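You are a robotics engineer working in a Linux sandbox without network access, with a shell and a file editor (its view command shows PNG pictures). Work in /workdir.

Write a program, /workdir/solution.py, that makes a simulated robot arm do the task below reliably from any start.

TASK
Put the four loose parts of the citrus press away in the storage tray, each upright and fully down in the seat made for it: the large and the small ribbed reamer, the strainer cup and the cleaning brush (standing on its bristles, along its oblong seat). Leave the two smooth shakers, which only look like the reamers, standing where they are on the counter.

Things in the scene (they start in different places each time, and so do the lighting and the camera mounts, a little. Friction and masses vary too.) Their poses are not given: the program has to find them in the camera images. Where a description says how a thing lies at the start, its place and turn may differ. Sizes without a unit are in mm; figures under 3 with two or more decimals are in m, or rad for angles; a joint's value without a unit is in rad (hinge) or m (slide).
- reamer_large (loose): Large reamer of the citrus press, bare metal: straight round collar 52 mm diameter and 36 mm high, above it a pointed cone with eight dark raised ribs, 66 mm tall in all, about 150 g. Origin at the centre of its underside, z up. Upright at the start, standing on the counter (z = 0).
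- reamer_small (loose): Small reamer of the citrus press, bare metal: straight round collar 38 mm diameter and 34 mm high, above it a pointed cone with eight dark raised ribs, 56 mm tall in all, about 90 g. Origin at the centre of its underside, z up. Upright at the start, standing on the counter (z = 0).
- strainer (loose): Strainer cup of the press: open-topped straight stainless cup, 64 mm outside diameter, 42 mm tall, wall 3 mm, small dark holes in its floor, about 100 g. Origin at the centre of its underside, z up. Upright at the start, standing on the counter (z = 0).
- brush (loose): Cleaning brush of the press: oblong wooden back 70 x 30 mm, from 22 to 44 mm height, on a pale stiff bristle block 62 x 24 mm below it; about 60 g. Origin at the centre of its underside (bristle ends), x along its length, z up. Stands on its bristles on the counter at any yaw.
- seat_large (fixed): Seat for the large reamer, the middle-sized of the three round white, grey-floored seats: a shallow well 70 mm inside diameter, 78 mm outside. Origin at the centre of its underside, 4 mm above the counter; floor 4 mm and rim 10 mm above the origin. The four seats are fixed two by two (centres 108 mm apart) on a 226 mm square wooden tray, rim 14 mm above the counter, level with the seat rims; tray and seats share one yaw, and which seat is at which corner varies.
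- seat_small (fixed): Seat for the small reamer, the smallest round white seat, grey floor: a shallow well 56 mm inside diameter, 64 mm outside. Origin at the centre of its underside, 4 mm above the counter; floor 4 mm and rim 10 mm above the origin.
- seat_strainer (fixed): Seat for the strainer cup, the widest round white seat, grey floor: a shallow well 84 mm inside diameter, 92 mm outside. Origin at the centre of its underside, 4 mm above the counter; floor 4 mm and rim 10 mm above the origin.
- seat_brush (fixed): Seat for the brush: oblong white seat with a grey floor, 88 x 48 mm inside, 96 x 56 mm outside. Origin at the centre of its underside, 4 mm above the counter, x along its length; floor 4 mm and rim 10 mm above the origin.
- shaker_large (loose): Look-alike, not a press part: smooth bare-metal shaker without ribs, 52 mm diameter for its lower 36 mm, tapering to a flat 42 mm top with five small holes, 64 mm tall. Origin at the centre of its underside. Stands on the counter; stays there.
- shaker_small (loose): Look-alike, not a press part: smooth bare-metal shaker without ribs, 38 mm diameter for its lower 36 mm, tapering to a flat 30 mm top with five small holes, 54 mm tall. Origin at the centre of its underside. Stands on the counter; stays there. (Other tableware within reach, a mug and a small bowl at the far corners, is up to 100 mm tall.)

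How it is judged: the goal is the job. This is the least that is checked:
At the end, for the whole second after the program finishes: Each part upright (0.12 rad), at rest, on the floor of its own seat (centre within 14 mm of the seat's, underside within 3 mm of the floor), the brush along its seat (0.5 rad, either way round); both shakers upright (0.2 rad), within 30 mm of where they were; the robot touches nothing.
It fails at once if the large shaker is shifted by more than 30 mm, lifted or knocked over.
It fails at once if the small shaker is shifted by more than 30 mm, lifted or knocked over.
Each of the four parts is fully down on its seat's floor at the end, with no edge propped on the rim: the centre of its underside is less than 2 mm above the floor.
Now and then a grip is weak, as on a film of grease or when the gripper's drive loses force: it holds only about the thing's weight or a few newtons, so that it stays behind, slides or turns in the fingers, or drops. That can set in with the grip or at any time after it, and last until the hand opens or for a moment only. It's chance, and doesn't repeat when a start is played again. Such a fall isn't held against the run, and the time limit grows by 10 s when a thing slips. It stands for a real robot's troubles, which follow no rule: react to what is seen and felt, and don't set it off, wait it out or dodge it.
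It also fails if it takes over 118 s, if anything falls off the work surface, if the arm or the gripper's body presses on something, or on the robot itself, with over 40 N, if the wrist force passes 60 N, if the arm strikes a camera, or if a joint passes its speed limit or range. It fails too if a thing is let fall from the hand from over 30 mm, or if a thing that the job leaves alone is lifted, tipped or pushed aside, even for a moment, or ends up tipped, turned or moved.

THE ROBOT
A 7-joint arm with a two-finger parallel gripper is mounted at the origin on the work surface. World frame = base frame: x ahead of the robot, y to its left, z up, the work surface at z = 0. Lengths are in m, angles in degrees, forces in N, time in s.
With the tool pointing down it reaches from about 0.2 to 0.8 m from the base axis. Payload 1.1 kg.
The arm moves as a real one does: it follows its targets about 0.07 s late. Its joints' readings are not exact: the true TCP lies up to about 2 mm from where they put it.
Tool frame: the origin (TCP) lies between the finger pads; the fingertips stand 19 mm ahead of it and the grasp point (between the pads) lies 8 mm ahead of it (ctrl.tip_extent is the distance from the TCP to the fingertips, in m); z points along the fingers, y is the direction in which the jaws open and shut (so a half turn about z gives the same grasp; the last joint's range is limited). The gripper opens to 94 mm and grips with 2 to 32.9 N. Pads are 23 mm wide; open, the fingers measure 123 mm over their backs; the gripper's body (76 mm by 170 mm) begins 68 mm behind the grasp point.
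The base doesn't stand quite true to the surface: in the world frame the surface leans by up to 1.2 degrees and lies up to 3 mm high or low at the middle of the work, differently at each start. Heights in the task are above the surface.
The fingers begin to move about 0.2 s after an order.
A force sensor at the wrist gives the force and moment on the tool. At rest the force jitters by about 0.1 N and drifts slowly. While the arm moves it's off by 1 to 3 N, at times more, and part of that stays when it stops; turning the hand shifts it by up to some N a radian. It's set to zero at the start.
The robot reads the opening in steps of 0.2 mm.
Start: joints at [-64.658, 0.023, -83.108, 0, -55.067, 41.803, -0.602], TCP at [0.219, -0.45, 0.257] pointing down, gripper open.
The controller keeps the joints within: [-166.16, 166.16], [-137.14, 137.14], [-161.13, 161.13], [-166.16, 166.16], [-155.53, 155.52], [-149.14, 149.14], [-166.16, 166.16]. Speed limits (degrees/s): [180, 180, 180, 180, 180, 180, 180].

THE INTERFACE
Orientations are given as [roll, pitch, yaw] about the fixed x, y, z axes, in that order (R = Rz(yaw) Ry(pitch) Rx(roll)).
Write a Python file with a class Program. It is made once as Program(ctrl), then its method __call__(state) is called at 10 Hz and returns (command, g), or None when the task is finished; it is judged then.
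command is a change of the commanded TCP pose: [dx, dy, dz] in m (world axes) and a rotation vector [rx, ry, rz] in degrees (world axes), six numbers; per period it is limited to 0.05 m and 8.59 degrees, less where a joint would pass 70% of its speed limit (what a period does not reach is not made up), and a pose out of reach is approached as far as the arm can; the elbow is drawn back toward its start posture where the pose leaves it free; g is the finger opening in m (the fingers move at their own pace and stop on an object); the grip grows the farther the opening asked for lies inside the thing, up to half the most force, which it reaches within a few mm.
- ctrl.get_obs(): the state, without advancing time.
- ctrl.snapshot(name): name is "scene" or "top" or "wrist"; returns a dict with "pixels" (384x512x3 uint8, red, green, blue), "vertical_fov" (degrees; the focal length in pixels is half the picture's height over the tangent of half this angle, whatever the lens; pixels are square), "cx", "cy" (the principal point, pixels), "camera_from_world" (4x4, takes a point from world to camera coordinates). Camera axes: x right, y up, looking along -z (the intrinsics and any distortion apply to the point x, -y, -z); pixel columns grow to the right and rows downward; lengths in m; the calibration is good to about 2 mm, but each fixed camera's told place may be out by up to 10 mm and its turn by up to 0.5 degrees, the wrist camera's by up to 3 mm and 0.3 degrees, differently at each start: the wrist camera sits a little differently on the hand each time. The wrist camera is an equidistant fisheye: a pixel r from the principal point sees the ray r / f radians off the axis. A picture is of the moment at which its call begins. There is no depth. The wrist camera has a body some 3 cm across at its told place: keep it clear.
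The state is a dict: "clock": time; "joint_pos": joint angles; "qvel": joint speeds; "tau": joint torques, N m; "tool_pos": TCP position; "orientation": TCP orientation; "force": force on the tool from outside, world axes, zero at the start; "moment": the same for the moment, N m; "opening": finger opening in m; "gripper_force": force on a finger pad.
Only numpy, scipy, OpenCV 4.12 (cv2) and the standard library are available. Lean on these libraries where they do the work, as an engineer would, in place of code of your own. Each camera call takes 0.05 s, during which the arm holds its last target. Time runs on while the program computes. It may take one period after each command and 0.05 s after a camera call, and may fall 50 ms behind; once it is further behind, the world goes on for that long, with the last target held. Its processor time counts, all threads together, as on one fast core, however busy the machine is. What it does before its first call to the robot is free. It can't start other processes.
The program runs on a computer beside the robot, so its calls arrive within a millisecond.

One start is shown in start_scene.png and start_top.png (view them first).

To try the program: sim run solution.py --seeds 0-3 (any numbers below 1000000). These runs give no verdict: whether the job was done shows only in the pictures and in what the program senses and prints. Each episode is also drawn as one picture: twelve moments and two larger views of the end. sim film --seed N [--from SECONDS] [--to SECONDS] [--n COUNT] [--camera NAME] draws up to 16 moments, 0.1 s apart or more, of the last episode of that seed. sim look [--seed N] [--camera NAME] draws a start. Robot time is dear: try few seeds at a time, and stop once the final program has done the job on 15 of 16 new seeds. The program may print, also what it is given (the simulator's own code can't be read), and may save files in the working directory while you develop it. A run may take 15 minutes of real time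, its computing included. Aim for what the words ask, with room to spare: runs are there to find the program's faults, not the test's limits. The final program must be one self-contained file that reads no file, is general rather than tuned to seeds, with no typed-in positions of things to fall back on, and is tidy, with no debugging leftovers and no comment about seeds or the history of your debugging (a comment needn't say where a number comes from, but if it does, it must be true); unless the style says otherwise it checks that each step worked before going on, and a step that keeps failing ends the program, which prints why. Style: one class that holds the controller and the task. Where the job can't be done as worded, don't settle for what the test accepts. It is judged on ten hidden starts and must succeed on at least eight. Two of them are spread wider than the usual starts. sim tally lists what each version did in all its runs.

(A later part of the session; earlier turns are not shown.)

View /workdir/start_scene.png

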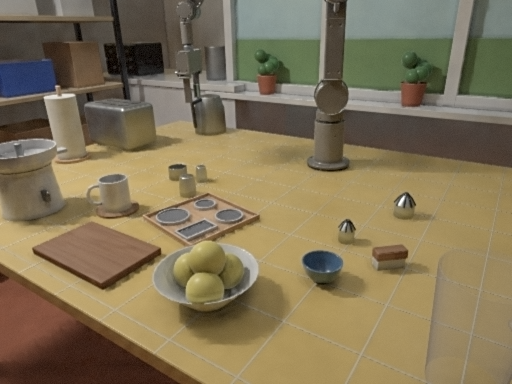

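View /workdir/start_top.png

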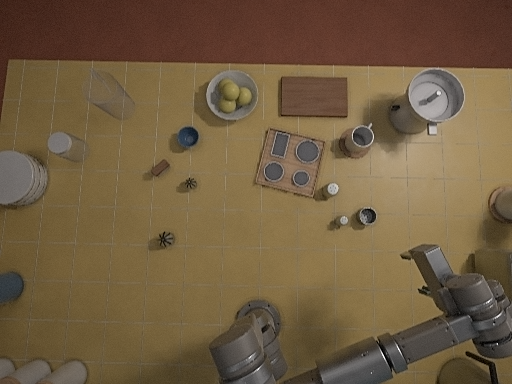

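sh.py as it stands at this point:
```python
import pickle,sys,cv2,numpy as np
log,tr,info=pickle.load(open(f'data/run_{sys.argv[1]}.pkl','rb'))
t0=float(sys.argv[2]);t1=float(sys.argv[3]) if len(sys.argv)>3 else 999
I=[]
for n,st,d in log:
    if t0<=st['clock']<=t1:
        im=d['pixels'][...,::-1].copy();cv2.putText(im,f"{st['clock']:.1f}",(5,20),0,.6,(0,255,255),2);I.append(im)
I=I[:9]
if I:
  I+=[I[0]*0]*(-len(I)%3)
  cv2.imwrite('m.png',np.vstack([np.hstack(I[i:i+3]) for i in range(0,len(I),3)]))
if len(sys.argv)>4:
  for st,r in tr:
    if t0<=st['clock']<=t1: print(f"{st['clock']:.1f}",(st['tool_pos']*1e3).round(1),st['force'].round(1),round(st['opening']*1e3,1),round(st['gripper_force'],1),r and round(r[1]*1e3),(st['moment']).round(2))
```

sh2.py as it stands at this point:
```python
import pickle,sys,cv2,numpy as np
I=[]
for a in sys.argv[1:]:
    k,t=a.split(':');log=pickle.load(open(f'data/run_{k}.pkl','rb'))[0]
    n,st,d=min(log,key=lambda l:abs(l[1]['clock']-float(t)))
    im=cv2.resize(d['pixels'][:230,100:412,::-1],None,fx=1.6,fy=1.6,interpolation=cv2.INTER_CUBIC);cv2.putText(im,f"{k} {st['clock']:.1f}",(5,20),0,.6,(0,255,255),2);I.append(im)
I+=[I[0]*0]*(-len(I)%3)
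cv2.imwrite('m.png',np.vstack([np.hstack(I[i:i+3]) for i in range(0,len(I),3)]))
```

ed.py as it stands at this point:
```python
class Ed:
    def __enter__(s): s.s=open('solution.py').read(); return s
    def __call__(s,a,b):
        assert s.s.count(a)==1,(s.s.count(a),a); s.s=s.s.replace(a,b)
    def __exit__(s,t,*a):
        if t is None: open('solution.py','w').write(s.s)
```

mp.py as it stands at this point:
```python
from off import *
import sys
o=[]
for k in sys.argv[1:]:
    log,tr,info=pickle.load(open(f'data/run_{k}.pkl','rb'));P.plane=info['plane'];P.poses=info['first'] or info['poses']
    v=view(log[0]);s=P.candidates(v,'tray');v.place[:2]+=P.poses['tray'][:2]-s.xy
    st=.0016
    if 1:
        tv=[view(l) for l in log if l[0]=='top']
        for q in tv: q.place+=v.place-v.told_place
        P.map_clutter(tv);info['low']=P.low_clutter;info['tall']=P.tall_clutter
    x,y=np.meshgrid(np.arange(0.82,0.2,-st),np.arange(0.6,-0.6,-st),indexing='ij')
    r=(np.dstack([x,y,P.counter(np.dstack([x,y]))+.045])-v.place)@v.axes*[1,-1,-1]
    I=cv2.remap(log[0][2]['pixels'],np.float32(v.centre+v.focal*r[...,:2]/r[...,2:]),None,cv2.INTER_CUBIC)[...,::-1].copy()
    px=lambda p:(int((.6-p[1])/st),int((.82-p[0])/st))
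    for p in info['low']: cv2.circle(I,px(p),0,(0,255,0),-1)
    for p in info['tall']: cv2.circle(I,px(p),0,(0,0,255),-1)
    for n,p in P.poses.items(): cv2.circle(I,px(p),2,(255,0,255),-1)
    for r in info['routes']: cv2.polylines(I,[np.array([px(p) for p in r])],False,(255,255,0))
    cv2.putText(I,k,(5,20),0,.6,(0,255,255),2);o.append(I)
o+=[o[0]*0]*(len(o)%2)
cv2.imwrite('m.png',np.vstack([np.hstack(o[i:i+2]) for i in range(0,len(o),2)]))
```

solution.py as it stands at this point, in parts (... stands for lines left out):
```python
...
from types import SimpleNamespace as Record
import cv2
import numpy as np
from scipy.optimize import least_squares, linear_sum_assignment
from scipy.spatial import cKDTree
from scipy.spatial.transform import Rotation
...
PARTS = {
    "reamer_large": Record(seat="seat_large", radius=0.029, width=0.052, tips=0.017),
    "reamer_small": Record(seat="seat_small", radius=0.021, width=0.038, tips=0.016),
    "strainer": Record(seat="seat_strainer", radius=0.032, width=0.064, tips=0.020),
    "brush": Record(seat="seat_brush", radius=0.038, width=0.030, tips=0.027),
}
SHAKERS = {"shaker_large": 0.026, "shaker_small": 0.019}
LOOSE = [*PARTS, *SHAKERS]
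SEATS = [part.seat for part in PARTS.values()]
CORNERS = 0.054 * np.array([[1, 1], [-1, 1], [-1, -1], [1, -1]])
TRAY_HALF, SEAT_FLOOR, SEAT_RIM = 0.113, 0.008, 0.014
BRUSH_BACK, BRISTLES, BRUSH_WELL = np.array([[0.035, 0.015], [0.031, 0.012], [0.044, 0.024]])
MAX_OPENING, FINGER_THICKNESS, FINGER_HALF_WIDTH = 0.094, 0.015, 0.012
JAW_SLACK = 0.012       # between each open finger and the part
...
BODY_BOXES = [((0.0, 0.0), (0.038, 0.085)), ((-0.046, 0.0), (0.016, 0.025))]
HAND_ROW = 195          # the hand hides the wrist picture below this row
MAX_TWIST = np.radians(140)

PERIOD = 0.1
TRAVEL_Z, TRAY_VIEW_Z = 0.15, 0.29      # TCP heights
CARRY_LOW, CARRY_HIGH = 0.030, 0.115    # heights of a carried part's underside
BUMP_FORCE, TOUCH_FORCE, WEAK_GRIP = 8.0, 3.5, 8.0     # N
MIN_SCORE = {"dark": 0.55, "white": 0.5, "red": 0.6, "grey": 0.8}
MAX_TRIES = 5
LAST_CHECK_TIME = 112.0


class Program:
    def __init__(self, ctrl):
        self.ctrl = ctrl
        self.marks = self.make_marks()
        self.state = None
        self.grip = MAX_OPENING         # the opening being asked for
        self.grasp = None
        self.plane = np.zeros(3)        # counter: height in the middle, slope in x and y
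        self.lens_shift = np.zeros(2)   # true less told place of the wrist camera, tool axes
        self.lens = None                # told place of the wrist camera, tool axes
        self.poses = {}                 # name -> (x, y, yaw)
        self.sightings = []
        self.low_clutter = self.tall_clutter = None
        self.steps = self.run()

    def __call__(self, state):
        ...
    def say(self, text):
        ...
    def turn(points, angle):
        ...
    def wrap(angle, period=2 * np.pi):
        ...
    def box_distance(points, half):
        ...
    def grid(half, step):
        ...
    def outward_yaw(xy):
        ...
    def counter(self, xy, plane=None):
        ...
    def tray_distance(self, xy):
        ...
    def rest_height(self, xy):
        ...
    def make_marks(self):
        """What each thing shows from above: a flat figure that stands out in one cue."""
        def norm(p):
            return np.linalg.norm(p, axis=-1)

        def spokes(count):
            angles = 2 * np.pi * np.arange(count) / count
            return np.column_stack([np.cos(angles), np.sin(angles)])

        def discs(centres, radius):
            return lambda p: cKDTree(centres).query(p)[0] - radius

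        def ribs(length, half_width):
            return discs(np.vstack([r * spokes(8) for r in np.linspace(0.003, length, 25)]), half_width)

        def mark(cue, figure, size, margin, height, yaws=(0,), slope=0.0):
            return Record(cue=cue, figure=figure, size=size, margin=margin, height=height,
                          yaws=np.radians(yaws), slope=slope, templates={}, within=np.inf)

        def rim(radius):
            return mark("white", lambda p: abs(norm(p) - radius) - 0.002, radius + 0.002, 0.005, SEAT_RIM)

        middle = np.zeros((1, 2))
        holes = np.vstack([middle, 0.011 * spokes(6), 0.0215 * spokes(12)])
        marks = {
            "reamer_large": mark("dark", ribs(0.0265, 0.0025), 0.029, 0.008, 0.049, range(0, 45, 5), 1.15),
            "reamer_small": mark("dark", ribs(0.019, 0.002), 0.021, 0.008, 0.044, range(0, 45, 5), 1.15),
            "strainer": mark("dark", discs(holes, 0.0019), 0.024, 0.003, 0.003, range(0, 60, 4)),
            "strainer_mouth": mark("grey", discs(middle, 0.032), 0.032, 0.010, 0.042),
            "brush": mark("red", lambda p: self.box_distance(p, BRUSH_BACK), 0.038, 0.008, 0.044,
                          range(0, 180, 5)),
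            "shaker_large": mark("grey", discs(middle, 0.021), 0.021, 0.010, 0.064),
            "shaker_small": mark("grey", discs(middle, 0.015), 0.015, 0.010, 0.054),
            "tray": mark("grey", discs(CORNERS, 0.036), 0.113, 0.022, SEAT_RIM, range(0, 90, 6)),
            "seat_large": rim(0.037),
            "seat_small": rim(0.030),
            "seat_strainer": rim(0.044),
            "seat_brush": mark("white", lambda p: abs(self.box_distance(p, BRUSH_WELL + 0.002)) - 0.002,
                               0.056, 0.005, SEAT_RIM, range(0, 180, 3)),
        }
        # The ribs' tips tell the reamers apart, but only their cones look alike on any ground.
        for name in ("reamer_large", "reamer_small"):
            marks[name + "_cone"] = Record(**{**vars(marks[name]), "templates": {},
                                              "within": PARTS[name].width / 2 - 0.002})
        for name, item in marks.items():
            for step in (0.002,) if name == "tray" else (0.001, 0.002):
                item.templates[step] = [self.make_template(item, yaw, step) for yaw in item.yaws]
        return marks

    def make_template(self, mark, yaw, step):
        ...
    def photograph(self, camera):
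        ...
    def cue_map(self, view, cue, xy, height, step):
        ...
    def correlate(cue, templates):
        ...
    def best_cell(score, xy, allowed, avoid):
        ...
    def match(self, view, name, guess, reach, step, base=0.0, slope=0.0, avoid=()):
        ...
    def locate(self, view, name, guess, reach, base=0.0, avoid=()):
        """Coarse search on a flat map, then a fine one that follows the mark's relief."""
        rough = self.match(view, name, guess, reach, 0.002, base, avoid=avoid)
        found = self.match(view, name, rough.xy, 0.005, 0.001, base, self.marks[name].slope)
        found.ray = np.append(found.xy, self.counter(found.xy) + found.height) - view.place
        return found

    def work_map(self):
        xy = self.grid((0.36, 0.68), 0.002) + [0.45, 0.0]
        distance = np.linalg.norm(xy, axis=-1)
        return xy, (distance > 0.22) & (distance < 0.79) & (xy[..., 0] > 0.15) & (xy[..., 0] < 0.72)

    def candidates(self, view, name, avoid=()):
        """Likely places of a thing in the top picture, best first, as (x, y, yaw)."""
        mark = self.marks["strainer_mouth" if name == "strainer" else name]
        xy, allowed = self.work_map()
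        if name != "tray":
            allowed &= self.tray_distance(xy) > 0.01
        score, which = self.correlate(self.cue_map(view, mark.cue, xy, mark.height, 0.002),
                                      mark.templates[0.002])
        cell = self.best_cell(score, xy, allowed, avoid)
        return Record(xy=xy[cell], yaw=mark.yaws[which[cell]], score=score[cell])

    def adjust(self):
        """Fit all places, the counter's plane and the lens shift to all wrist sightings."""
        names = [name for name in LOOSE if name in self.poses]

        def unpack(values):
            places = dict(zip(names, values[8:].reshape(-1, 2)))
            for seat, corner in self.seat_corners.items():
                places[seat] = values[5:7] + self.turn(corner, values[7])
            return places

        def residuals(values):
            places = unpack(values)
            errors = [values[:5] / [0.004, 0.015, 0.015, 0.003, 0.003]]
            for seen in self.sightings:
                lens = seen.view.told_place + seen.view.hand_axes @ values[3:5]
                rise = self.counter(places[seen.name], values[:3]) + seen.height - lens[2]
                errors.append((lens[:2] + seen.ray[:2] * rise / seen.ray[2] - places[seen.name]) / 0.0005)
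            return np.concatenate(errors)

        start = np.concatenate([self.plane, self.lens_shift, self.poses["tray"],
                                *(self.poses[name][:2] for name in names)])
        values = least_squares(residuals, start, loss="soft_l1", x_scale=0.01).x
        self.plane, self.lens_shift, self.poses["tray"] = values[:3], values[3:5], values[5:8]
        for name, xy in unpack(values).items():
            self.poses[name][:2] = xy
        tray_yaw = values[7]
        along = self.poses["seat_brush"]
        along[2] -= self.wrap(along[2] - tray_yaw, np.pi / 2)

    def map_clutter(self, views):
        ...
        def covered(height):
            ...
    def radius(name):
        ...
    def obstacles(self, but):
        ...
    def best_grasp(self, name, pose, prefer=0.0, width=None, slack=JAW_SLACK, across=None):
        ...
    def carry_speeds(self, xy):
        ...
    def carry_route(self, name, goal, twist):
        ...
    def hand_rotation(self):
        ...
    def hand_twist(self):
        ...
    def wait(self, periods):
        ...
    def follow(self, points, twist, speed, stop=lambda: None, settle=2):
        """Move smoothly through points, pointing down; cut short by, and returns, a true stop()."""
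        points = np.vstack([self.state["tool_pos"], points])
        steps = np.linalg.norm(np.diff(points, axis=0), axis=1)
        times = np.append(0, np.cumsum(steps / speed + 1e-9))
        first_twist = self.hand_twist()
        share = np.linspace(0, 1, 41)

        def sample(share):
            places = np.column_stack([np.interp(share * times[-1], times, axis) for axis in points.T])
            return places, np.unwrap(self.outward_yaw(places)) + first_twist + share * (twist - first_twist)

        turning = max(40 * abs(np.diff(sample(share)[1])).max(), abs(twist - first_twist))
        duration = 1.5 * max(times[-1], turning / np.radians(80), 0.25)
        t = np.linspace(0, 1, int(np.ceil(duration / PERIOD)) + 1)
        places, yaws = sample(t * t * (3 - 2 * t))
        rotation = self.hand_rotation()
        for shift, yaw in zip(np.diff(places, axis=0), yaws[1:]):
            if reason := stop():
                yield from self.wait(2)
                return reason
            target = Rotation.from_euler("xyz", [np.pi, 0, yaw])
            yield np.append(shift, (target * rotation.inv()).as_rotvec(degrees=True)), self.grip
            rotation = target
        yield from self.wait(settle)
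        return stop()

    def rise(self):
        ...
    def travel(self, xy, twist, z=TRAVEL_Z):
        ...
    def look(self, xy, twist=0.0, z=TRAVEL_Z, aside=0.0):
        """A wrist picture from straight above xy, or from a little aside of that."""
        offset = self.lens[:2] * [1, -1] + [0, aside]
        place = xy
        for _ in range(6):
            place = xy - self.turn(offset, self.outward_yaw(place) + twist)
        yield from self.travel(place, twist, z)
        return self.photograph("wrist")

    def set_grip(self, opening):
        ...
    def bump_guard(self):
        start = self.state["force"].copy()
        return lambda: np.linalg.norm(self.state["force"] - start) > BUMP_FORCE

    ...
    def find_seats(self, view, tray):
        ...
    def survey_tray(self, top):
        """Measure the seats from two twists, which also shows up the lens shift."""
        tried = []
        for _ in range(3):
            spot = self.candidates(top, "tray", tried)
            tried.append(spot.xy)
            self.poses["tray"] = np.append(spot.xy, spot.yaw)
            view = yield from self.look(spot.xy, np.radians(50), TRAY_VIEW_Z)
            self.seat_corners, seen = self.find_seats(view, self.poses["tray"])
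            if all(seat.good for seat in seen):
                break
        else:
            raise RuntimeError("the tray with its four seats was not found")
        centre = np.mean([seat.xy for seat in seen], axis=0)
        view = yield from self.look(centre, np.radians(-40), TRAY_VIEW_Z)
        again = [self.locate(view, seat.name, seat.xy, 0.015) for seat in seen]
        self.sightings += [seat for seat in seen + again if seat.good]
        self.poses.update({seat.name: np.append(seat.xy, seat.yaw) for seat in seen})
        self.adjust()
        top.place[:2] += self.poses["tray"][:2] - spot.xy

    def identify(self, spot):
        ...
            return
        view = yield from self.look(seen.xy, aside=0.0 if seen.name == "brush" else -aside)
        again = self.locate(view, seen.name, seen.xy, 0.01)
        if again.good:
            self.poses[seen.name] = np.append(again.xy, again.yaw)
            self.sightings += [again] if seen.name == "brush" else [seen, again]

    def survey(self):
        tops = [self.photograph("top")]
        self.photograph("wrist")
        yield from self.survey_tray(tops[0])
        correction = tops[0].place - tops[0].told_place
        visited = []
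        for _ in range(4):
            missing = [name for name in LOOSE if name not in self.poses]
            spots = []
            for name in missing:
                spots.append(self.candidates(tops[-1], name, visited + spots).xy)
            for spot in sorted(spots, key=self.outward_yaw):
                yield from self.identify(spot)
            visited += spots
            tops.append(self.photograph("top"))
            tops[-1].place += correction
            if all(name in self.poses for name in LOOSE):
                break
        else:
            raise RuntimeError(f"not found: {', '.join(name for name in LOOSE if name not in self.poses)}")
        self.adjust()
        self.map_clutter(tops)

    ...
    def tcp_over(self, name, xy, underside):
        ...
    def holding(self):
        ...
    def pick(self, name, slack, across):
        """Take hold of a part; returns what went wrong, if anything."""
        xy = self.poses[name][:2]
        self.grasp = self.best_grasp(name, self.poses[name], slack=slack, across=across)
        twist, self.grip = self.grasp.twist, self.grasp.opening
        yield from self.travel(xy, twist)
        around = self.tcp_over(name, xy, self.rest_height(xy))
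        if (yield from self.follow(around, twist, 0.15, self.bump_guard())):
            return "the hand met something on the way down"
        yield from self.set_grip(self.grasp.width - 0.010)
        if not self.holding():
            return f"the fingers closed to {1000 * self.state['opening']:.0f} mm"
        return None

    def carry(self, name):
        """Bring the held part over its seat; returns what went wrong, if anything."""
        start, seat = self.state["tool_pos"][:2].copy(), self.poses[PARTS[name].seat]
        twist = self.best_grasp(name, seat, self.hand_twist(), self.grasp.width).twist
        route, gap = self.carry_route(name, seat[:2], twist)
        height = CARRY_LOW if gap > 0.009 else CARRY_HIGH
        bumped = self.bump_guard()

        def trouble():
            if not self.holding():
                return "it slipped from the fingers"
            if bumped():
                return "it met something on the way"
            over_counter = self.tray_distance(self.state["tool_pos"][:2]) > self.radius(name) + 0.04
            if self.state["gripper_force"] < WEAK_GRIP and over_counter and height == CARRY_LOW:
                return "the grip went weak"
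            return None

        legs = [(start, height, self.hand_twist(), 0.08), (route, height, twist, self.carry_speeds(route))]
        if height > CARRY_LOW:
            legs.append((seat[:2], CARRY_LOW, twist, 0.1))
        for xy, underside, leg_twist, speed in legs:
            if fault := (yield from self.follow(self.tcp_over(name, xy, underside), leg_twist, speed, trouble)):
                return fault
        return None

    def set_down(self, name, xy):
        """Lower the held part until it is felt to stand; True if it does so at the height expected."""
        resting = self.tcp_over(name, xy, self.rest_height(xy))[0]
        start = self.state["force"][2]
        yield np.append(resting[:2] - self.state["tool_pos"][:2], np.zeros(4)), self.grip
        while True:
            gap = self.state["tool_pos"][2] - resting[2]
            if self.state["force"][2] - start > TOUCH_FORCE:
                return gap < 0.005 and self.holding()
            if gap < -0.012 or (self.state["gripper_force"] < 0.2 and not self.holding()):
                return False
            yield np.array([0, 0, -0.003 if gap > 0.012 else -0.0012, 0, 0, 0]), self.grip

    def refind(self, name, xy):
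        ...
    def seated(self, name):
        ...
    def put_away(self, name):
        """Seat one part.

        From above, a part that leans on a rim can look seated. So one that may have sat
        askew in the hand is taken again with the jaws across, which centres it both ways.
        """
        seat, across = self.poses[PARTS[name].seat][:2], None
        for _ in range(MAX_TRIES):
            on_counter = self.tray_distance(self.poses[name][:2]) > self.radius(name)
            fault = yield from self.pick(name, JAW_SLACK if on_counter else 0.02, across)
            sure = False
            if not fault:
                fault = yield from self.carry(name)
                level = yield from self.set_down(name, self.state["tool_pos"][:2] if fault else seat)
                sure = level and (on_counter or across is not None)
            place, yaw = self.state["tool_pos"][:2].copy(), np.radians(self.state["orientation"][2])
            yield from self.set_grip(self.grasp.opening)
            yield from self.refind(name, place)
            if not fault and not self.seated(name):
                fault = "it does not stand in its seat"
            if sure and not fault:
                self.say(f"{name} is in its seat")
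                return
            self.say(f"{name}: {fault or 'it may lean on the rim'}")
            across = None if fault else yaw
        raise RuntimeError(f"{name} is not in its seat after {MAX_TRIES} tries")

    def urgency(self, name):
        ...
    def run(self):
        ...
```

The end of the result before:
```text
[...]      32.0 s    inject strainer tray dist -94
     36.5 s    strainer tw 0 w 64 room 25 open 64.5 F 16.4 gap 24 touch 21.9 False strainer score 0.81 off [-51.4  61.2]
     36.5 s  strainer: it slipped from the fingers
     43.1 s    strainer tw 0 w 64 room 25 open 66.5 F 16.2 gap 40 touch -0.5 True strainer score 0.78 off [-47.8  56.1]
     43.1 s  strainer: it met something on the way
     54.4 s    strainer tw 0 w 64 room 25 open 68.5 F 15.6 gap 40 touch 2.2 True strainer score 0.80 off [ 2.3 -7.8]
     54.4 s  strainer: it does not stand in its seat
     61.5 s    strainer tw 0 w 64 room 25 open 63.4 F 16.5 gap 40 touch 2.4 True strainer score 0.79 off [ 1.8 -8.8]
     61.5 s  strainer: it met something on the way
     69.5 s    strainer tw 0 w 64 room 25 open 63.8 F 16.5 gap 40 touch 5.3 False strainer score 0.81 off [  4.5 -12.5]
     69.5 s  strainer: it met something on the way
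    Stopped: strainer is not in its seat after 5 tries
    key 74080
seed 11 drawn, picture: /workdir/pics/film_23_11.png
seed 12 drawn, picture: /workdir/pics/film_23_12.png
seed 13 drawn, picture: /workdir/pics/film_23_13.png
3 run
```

```bash
cd /workdir; python3 sh.py 74080 57 59 v | cut -c1-70; echo; python3 sh.py 74080 39.5 41 v | cut -c1-70; python3 sh2.py 48871:35.2 24689:54.9 24689:66 24689:98.4 24689:109.4 74080:36.5 74080:43.1 74080:54.4 74080:69.5
```

View /workdir/m.png

```text
57.0 [639.6 -79.1  46.3] [ 0.2 -0.5  0.5] 94.0 0.0 54 [-0.01 -0.01 -0.
57.1 [639.6 -79.1  46.3] [ 0.4 -0.3  0.3] 94.0 0.0 54 [-0.    0.01 -0.
57.2 [639.6 -79.1  46.3] [ 0.3 -0.3  0.2] 94.0 0.0 54 [-0.01  0.01 -0.
57.3 [639.8 -79.2  46.3] [ 0.6 -0.5  0.3] 81.4 0.0 54 [-0.    0.   -0.
57.4 [639.6 -78.3  46.4] [-3.8  7.7  4.2] 63.4 16.5 54 [1.45 0.75 0.  
57.5 [639.7 -78.3  46.3] [-2.5  7.8  6.3] 63.4 16.5 54 [ 1.56  0.58 -0
57.6 [639.7 -78.2  46.3] [-2.4  7.4  6. ] 63.4 16.5 54 [ 1.46  0.59 -0
57.7 [639.5 -78.2  46.4] [ 1.   5.5 -1.3] 63.4 16.5 54 [1.3  0.06 0.05
57.8 [638.2 -78.6  47.4] [ 0.8  3.6 -2.1] 63.4 16.5 54 [0.82 0.02 0.01
57.9 [637.9 -78.6  48.4] [ 1.3  4.1 -2.1] 63.4 16.5 54 [ 1.03 -0.1   0
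58.0 [637.8 -78.7  49.8] [ 0.9  5.1 -2.4] 63.4 16.5 54 [ 1.22 -0.11 -0
58.1 [637.9 -78.7  50.1] [ 0.9  5.4 -2.3] 63.4 16.5 54 [ 1.19 -0.07 -0
58.2 [637.9 -78.7  50.1] [ 1.   5.3 -2.2] 63.4 16.5 54 [ 1.2  -0.07 -0
58.3 [637.9 -78.7  50.1] [ 0.9  5.3 -2.1] 63.4 16.5 54 [ 1.19 -0.07 -0
58.4 [637.9 -78.7  50.1] [ 0.4  5.4 -1.9] 63.4 16.5 54 [ 1.24  0.02 -0
58.5 [638.1 -78.7  50.1] [-0.6  5.9 -1.4] 63.4 16.5 54 [ 1.33  0.18 -0
58.6 [638.2 -78.7  50.1] [-1.2  6.4 -1.3] 63.4 16.5 54 [ 1.42  0.33 -0
58.7 [638.4 -78.7  50.1] [-1.9  7.  -0.7] 63.4 16.4 54 [ 1.51  0.46 -0
58.8 [638.6 -78.7  50.1] [-2.7  7.4 -0.7] 63.4 16.4 54 [ 1.61  0.57 -0
58.9 [638.7 -78.7  50.1] [-3.   8.1 -0.6] 63.4 16.4 54 [ 1.74  0.73 -0
59.0 [638.9 -78.7  49.7] [-3.1  9.6  1.4] 63.4 16.4 94 [ 1.94  0.75 -0

39.5 [584.7  -8.7  49.5] [ 0.4 -0.4 -1.4] 66.5 16.0 54 [-0.02  0.01 -0
39.6 [584.5  -8.7  50.7] [ 0.4 -0.3 -1.8] 66.5 16.0 54 [-0.    0.02 -0
39.7 [585.6  -8.7  52.4] [ 0.3 -0.3 -1. ] 66.5 16.0 54 [ 0.   -0.   -0
39.8 [585.9  -8.7  52.7] [ 0.3 -0.3 -1.4] 66.5 16.0 54 [ 0.    0.01 -0
39.9 [585.9  -8.7  52.6] [ 0.4 -0.3 -1.5] 66.5 16.0 54 [-0.    0.01 -0
40.0 [586.4  -8.7  52.7] [ 0.1 -0.4 -1.3] 66.5 16.0 54 [-0.01 -0.   -0
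40.1 [587.   -8.8  52.6] [ 0.4 -0.4 -1.4] 66.5 16.0 54 [-0.    0.01 -0
40.2 [587.6  -8.8  52.7] [ 0.2  0.3 -1.1] 66.5 16.0 54 [-0.01  0.02 -0
40.3 [588.9  -8.8  52.2] [ 0.9 -0.4 -0.4] 66.5 16.0 54 [-0.    0.   -0
40.4 [589.1  -8.8  50.3] [ 0.7 -0.2 -1.1] 66.5 16.0 54 [ 0.    0.01 -0
40.5 [589.4  -8.8  48.6] [-0.1 -0.3 -0.3] 66.5 16.1 54 [ 0.03  0.05 -0
40.6 [589.7  -8.8  47.7] [-1.3  0.7  9. ] 66.5 16.7 94 [ 0.05  0.3  -0
40.7 [589.7  -8.8  47.7] [-1.7  0.9  9.9] 66.5 16.7 94 [ 0.06  0.36 -0
40.8 [589.7  -8.8  47.7] [-1.7  0.9  9.9] 66.5 16.7 94 [ 0.07  0.37 -0
40.9 [589.3  -8.8  45.9] [ 1.1 -0.9  0.3] 79.2 0.0 94 [-0.02  0.01 -0.
41.0 [587.9  -8.8  44.1] [ 1.  -0.3  0. ] 91.9 0.0 94 [-0.    0.02  0.
```

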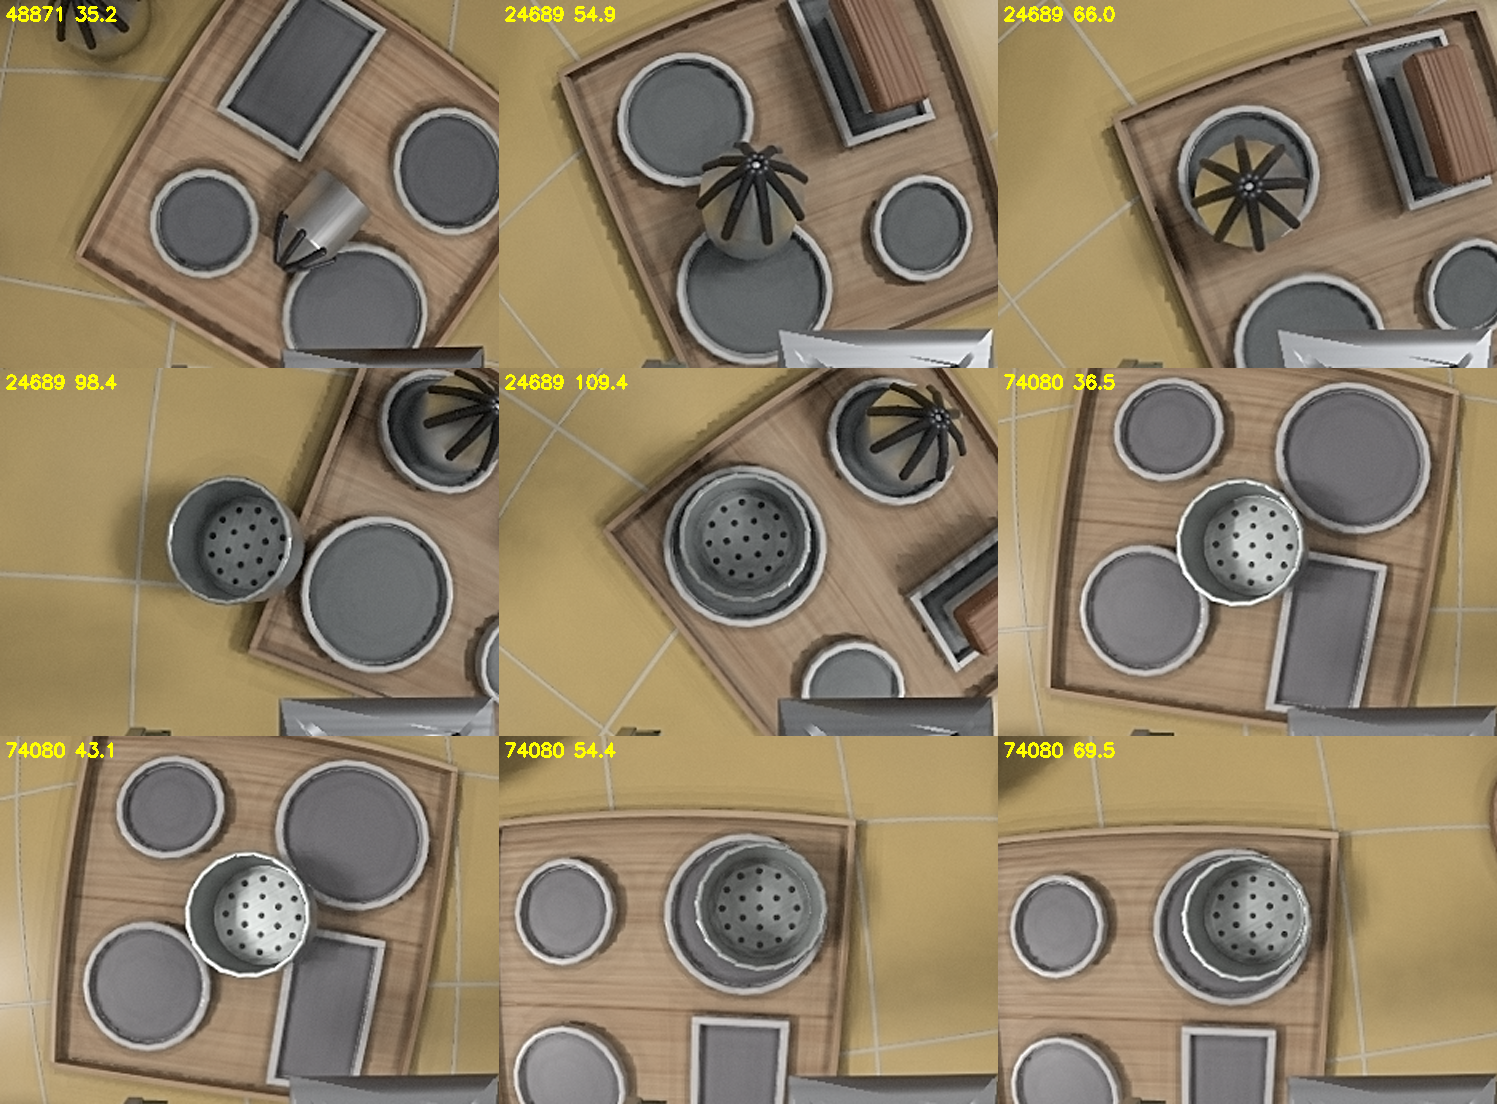

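```bash
cd /workdir; python3 - <<'E'
from ed import Ed
with Ed() as rep:
    s=rep.s
    a=s.index("        bumped = self.bump_guard()\n");b=s.index("    def set_down(")
    rep(s[a:b],'''
        def grip_fault():
            if not self.holding():
                return "it slipped from the fingers"
            over_counter = self.tray_distance(self.state["tool_pos"][:2]) > self.radius(name) + 0.04
            if self.state["gripper_force"] < WEAK_GRIP and over_counter and height == CARRY_LOW:
                return "the grip went weak"
            return None

        fault = yield from self.follow(self.tcp_over(name, start, height), self.hand_twist(), 0.08, grip_fault)
        bump = self.bump_guard()
        if not fault:
            fault = yield from self.follow(self.tcp_over(name, route, height), twist, self.carry_speeds(route),
                                           lambda: grip_fault() or bump())
        if not fault and height > CARRY_LOW:
            fault = yield from self.follow(self.tcp_over(name, seat[:2], CARRY_LOW), twist, 0.1,
                                           lambda: grip_fault() or bump())
        return fault

''')
    rep('''        start = self.state["force"].copy()
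        return lambda: np.linalg.norm(self.state["force"] - start) > BUMP_FORCE
''','''        """A stop condition for follow(): the wrist force has changed from what it is now."""
        start = self.state["force"].copy()
        return lambda: "the hand met something" if np.linalg.norm(self.state["force"] - start) > BUMP_FORCE else None
''')
    rep('''        if (yield from self.follow(around, twist, 0.15, self.bump_guard())):
            return "the hand met something on the way down"
''','''        if fault := (yield from self.follow(around, twist, 0.15, self.bump_guard())):
            return fault
''')
    rep("Move smoothly through points, pointing down; cut short by, and returns, a true stop().","Move smoothly through points, pointing down, until stop() gives a reason; returns that.")
    rep('''        offset = self.lens[:2] * [1, -1] + [0, aside]
''','''        if np.linalg.norm(xy) < 0.32:       # keeps the hand from folding in on the base
            twist = np.radians(110)
        offset = self.lens[:2] * [1, -1] + [0, aside]
''')
    rep('"red": 0.6, "grey": 0.8','"red": 0.7, "grey": 0.75')
    rep('''                self.say(f"{name} is in its seat")
''','''                offset = np.linalg.norm(self.poses[name][:2] - seat)
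                self.say(f"{name} is in its seat, {1000 * offset:.1f} mm off centre")
''')
    rep.s=rep.s.replace("self.candidates(","self.candidate(").replace("def candidates(","def candidate(")
    rep("Likely places of a thing in the top picture, best first, as (x, y, yaw).","The likeliest place of a thing in a top picture, away from the spots to avoid.")
    rep(", yaw=mark.yaws[which[cell]], score=score[cell])",", yaw=mark.yaws[which[cell]])")
    rep("        self.sightings = []\n","        self.seat_corners = {}          # seat -> its place on the tray\n        self.sightings = []\n")
    rep('''        tray_yaw = values[7]
        along = self.poses["seat_brush"]
        along[2] -= self.wrap(along[2] - tray_yaw, np.pi / 2)
''','''        oblong = self.poses["seat_brush"]       # lies square to the tray
        oblong[2] -= self.wrap(oblong[2] - self.poses["tray"][2], np.pi / 2)
''')
    rep("    def work_map(self):\n",'    def work_map(self):\n        """A map of the counter, and which of its cells are within reach."""\n')
    rep("    def survey(self):\n",'    def survey(self):\n        """Find and measure the tray, the parts, the shakers and the other tableware."""\n')
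    rep('''        self.photograph("wrist")
''','''        self.photograph("wrist")            # tells where the lens is on the hand
''')
    rep("LAST_CHECK_TIME = 112.0\n","LAST_CHECK_TIME = 112.0     # s; later than this there is no time for a last look\n")
    rep("MIN_SCORE = {","# Least correlation at which a mark counts as seen, by cue.\nMIN_SCORE = {")
    rep('''        """What each thing shows from above: a flat figure that stands out in one cue."""
''','''        """What each thing shows from above: a figure, as a signed distance, that stands out in one cue.

        Bare metal sides mirror the counter, so the marks are ribs, holes, tops and rims.
        """
''')
E
sed -i 's/P.candidates/P.candidate/g' off.py mp.py; awk 'length>120' solution.py; sim run solution.py --seeds 100-105
```

```text
seed 100: ran (84.7 s, 2.9 s of it while the program computed)
  peaks (forces smoothed over 0.04 s; joint_speed as a share of its limit): {'wrist_N': 9.18, 'joint_speed': 0.44}
  printed:
     36.3 s  brush is in its seat, 0.4 mm off centre
     51.0 s  reamer_large is in its seat, 1.3 mm off centre
     66.3 s  reamer_small is in its seat, 1.0 mm off centre
     78.9 s  strainer is in its seat, 0.9 mm off centre
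     83.3 s  all four parts are put away
seed 101: ran (81.85 s, 3.05 s of it while the program computed)
  peaks (forces smoothed over 0.04 s; joint_speed as a share of its limit): {'wrist_N': 11.15, 'joint_speed': 0.44}
  printed:
     36.1 s  reamer_large is in its seat, 1.3 mm off centre
     49.1 s  strainer is in its seat, 1.3 mm off centre
     64.0 s  brush is in its seat, 0.9 mm off centre
     76.0 s  reamer_small is in its seat, 0.6 mm off centre
     80.4 s  all four parts are put away
seed 102: ran (87.79 s, 2.79 s of it while the program computed)
  peaks (forces smoothed over 0.04 s; joint_speed as a share of its limit): {'wrist_N': 12.21, 'joint_speed': 0.44}
  printed:
     36.0 s  brush is in its seat, 0.7 mm off centre
     56.3 s  reamer_large is in its seat, 0.9 mm off centre
     70.4 s  strainer is in its seat, 2.6 mm off centre
     82.6 s  reamer_small is in its seat, 1.1 mm off centre
     86.4 s  all four parts are put away
seed 103: ran (74.44 s, 2.94 s of it while the program computed)
  peaks (forces smoothed over 0.04 s; joint_speed as a share of its limit): {'wrist_N': 7.4, 'joint_speed': 0.44}
  printed:
     32.8 s  brush is in its seat, 1.3 mm off centre
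     47.5 s  strainer is in its seat, 0.7 mm off centre
     58.9 s  reamer_small is in its seat, 2.3 mm off centre
     70.0 s  reamer_large is in its seat, 1.0 mm off centre
     73.0 s  all four parts are put away
seed 104: ran (77.75 s, 2.85 s of it while the program computed)
  peaks (forces smoothed over 0.04 s; joint_speed as a share of its limit): {'wrist_N': 11.85, 'joint_speed': 0.44}
  printed:
     36.0 s  reamer_large is in its seat, 1.4 mm off centre
     48.4 s  reamer_small is in its seat, 2.2 mm off centre
     61.1 s  brush is in its seat, 0.3 mm off centre
     73.3 s  strainer is in its seat, 0.9 mm off centre
     76.3 s  all four parts are put away
seed 105: ran (78.66 s, 2.86 s of it while the program computed)
  peaks (forces smoothed over 0.04 s; joint_speed as a share of its limit): {'wrist_N': 7.05, 'joint_speed': 0.44}
  printed:
     34.5 s  strainer is in its seat, 0.7 mm off centre
     50.2 s  brush is in its seat, 1.1 mm off centre
     61.9 s  reamer_large is in its seat, 1.5 mm off centre
     74.1 s  reamer_small is in its seat, 0.8 mm off centre
     77.3 s  all four parts are put away
seed 100 drawn, picture: /workdir/pics/film_29_100.png
seed 101 drawn, picture: /workdir/pics/film_29_101.png
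seed 102 drawn, picture: /workdir/pics/film_29_102.png
seed 103 drawn, picture: /workdir/pics/film_29_103.png
seed 104 drawn, picture: /workdir/pics/film_29_104.png
seed 105 drawn, picture: /workdir/pics/film_29_105.png
6 run
```

View /workdir/pics/film_29_102.png

```bash
cd /workdir; sim run solution.py --seeds 106-110
```

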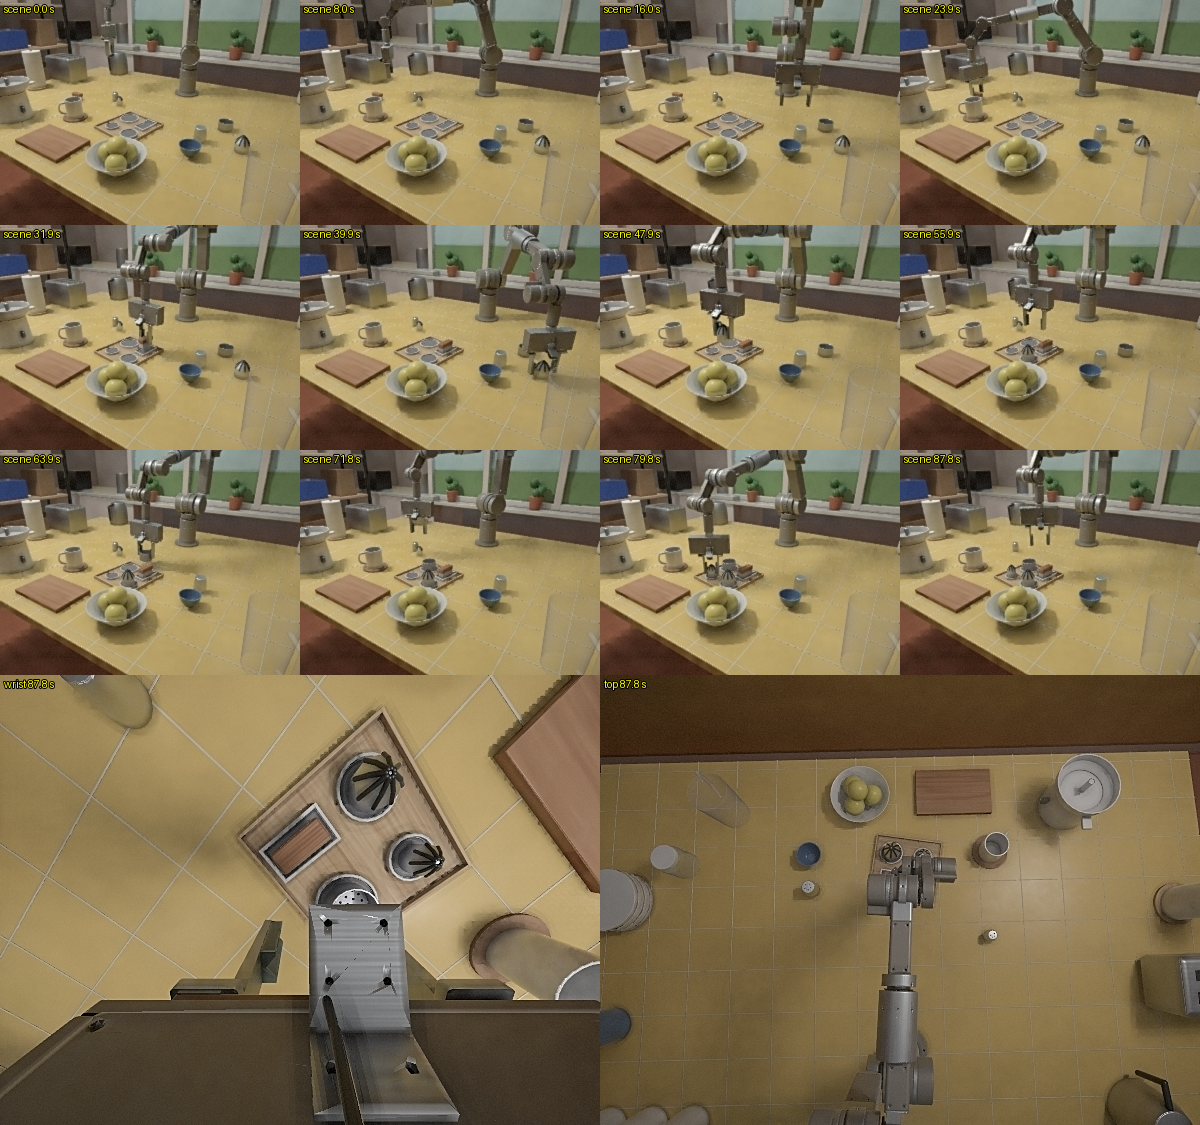

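```text
seed 106: ran (80.37 s, 2.87 s of it while the program computed)
  peaks (forces smoothed over 0.04 s; joint_speed as a share of its limit): {'wrist_N': 9.27, 'joint_speed': 0.44}
  printed:
     33.7 s  brush is in its seat, 2.5 mm off centre
     49.2 s  reamer_large is in its seat, 1.8 mm off centre
     59.9 s  strainer is in its seat, 1.0 mm off centre
     74.6 s  reamer_small is in its seat, 1.4 mm off centre
     79.0 s  all four parts are put away
seed 107: ran (92.97 s, 2.92 s of it while the program computed)
  peaks (forces smoothed over 0.04 s; joint_speed as a share of its limit): {'wrist_N': 10.24, 'joint_speed': 0.44}
  printed:
     35.9 s  brush is in its seat, 1.4 mm off centre
     51.5 s  reamer_large is in its seat, 0.9 mm off centre
     65.9 s  reamer_small is in its seat, 1.5 mm off centre
     74.1 s  strainer: the grip went weak
     87.2 s  strainer is in its seat, 2.3 mm off centre
     91.6 s  all four parts are put away
seed 108: ran (76.79 s, 2.99 s of it while the program computed)
  peaks (forces smoothed over 0.04 s; joint_speed as a share of its limit): {'wrist_N': 12.39, 'joint_speed': 0.44}
  printed:
     33.8 s  brush is in its seat, 1.5 mm off centre
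     47.8 s  reamer_large is in its seat, 1.6 mm off centre
     60.8 s  strainer is in its seat, 1.5 mm off centre
     72.3 s  reamer_small is in its seat, 1.8 mm off centre
     75.4 s  all four parts are put away
seed 109: ran (74.45 s, 2.65 s of it while the program computed)
  peaks (forces smoothed over 0.04 s; joint_speed as a share of its limit): {'wrist_N': 7.54, 'joint_speed': 0.44}
  printed:
     34.3 s  reamer_small is in its seat, 1.3 mm off centre
     46.0 s  reamer_large is in its seat, 2.5 mm off centre
     58.3 s  strainer is in its seat, 1.0 mm off centre
     69.5 s  brush is in its seat, 0.7 mm off centre
     73.1 s  all four parts are put away
seed 110: ran (89.77 s, 2.72 s of it while the program computed)
  peaks (forces smoothed over 0.04 s; joint_speed as a share of its limit): {'wrist_N': 15.82, 'joint_speed': 0.44}
  printed:
     36.0 s  reamer_small is in its seat, 1.0 mm off centre
     51.6 s  reamer_large is in its seat, 1.3 mm off centre
     64.6 s  strainer is in its seat, 1.2 mm off centre
     71.8 s  brush: the grip went weak
     84.6 s  brush is in its seat, 1.3 mm off centre
     88.4 s  all four parts are put away
seed 106 drawn, picture: /workdir/pics/film_34_106.png
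seed 107 drawn, picture: /workdir/pics/film_34_107.png
seed 108 drawn, picture: /workdir/pics/film_34_108.png
seed 109 drawn, picture: /workdir/pics/film_34_109.png
seed 110 drawn, picture: /workdir/pics/film_34_110.png
5 run
```

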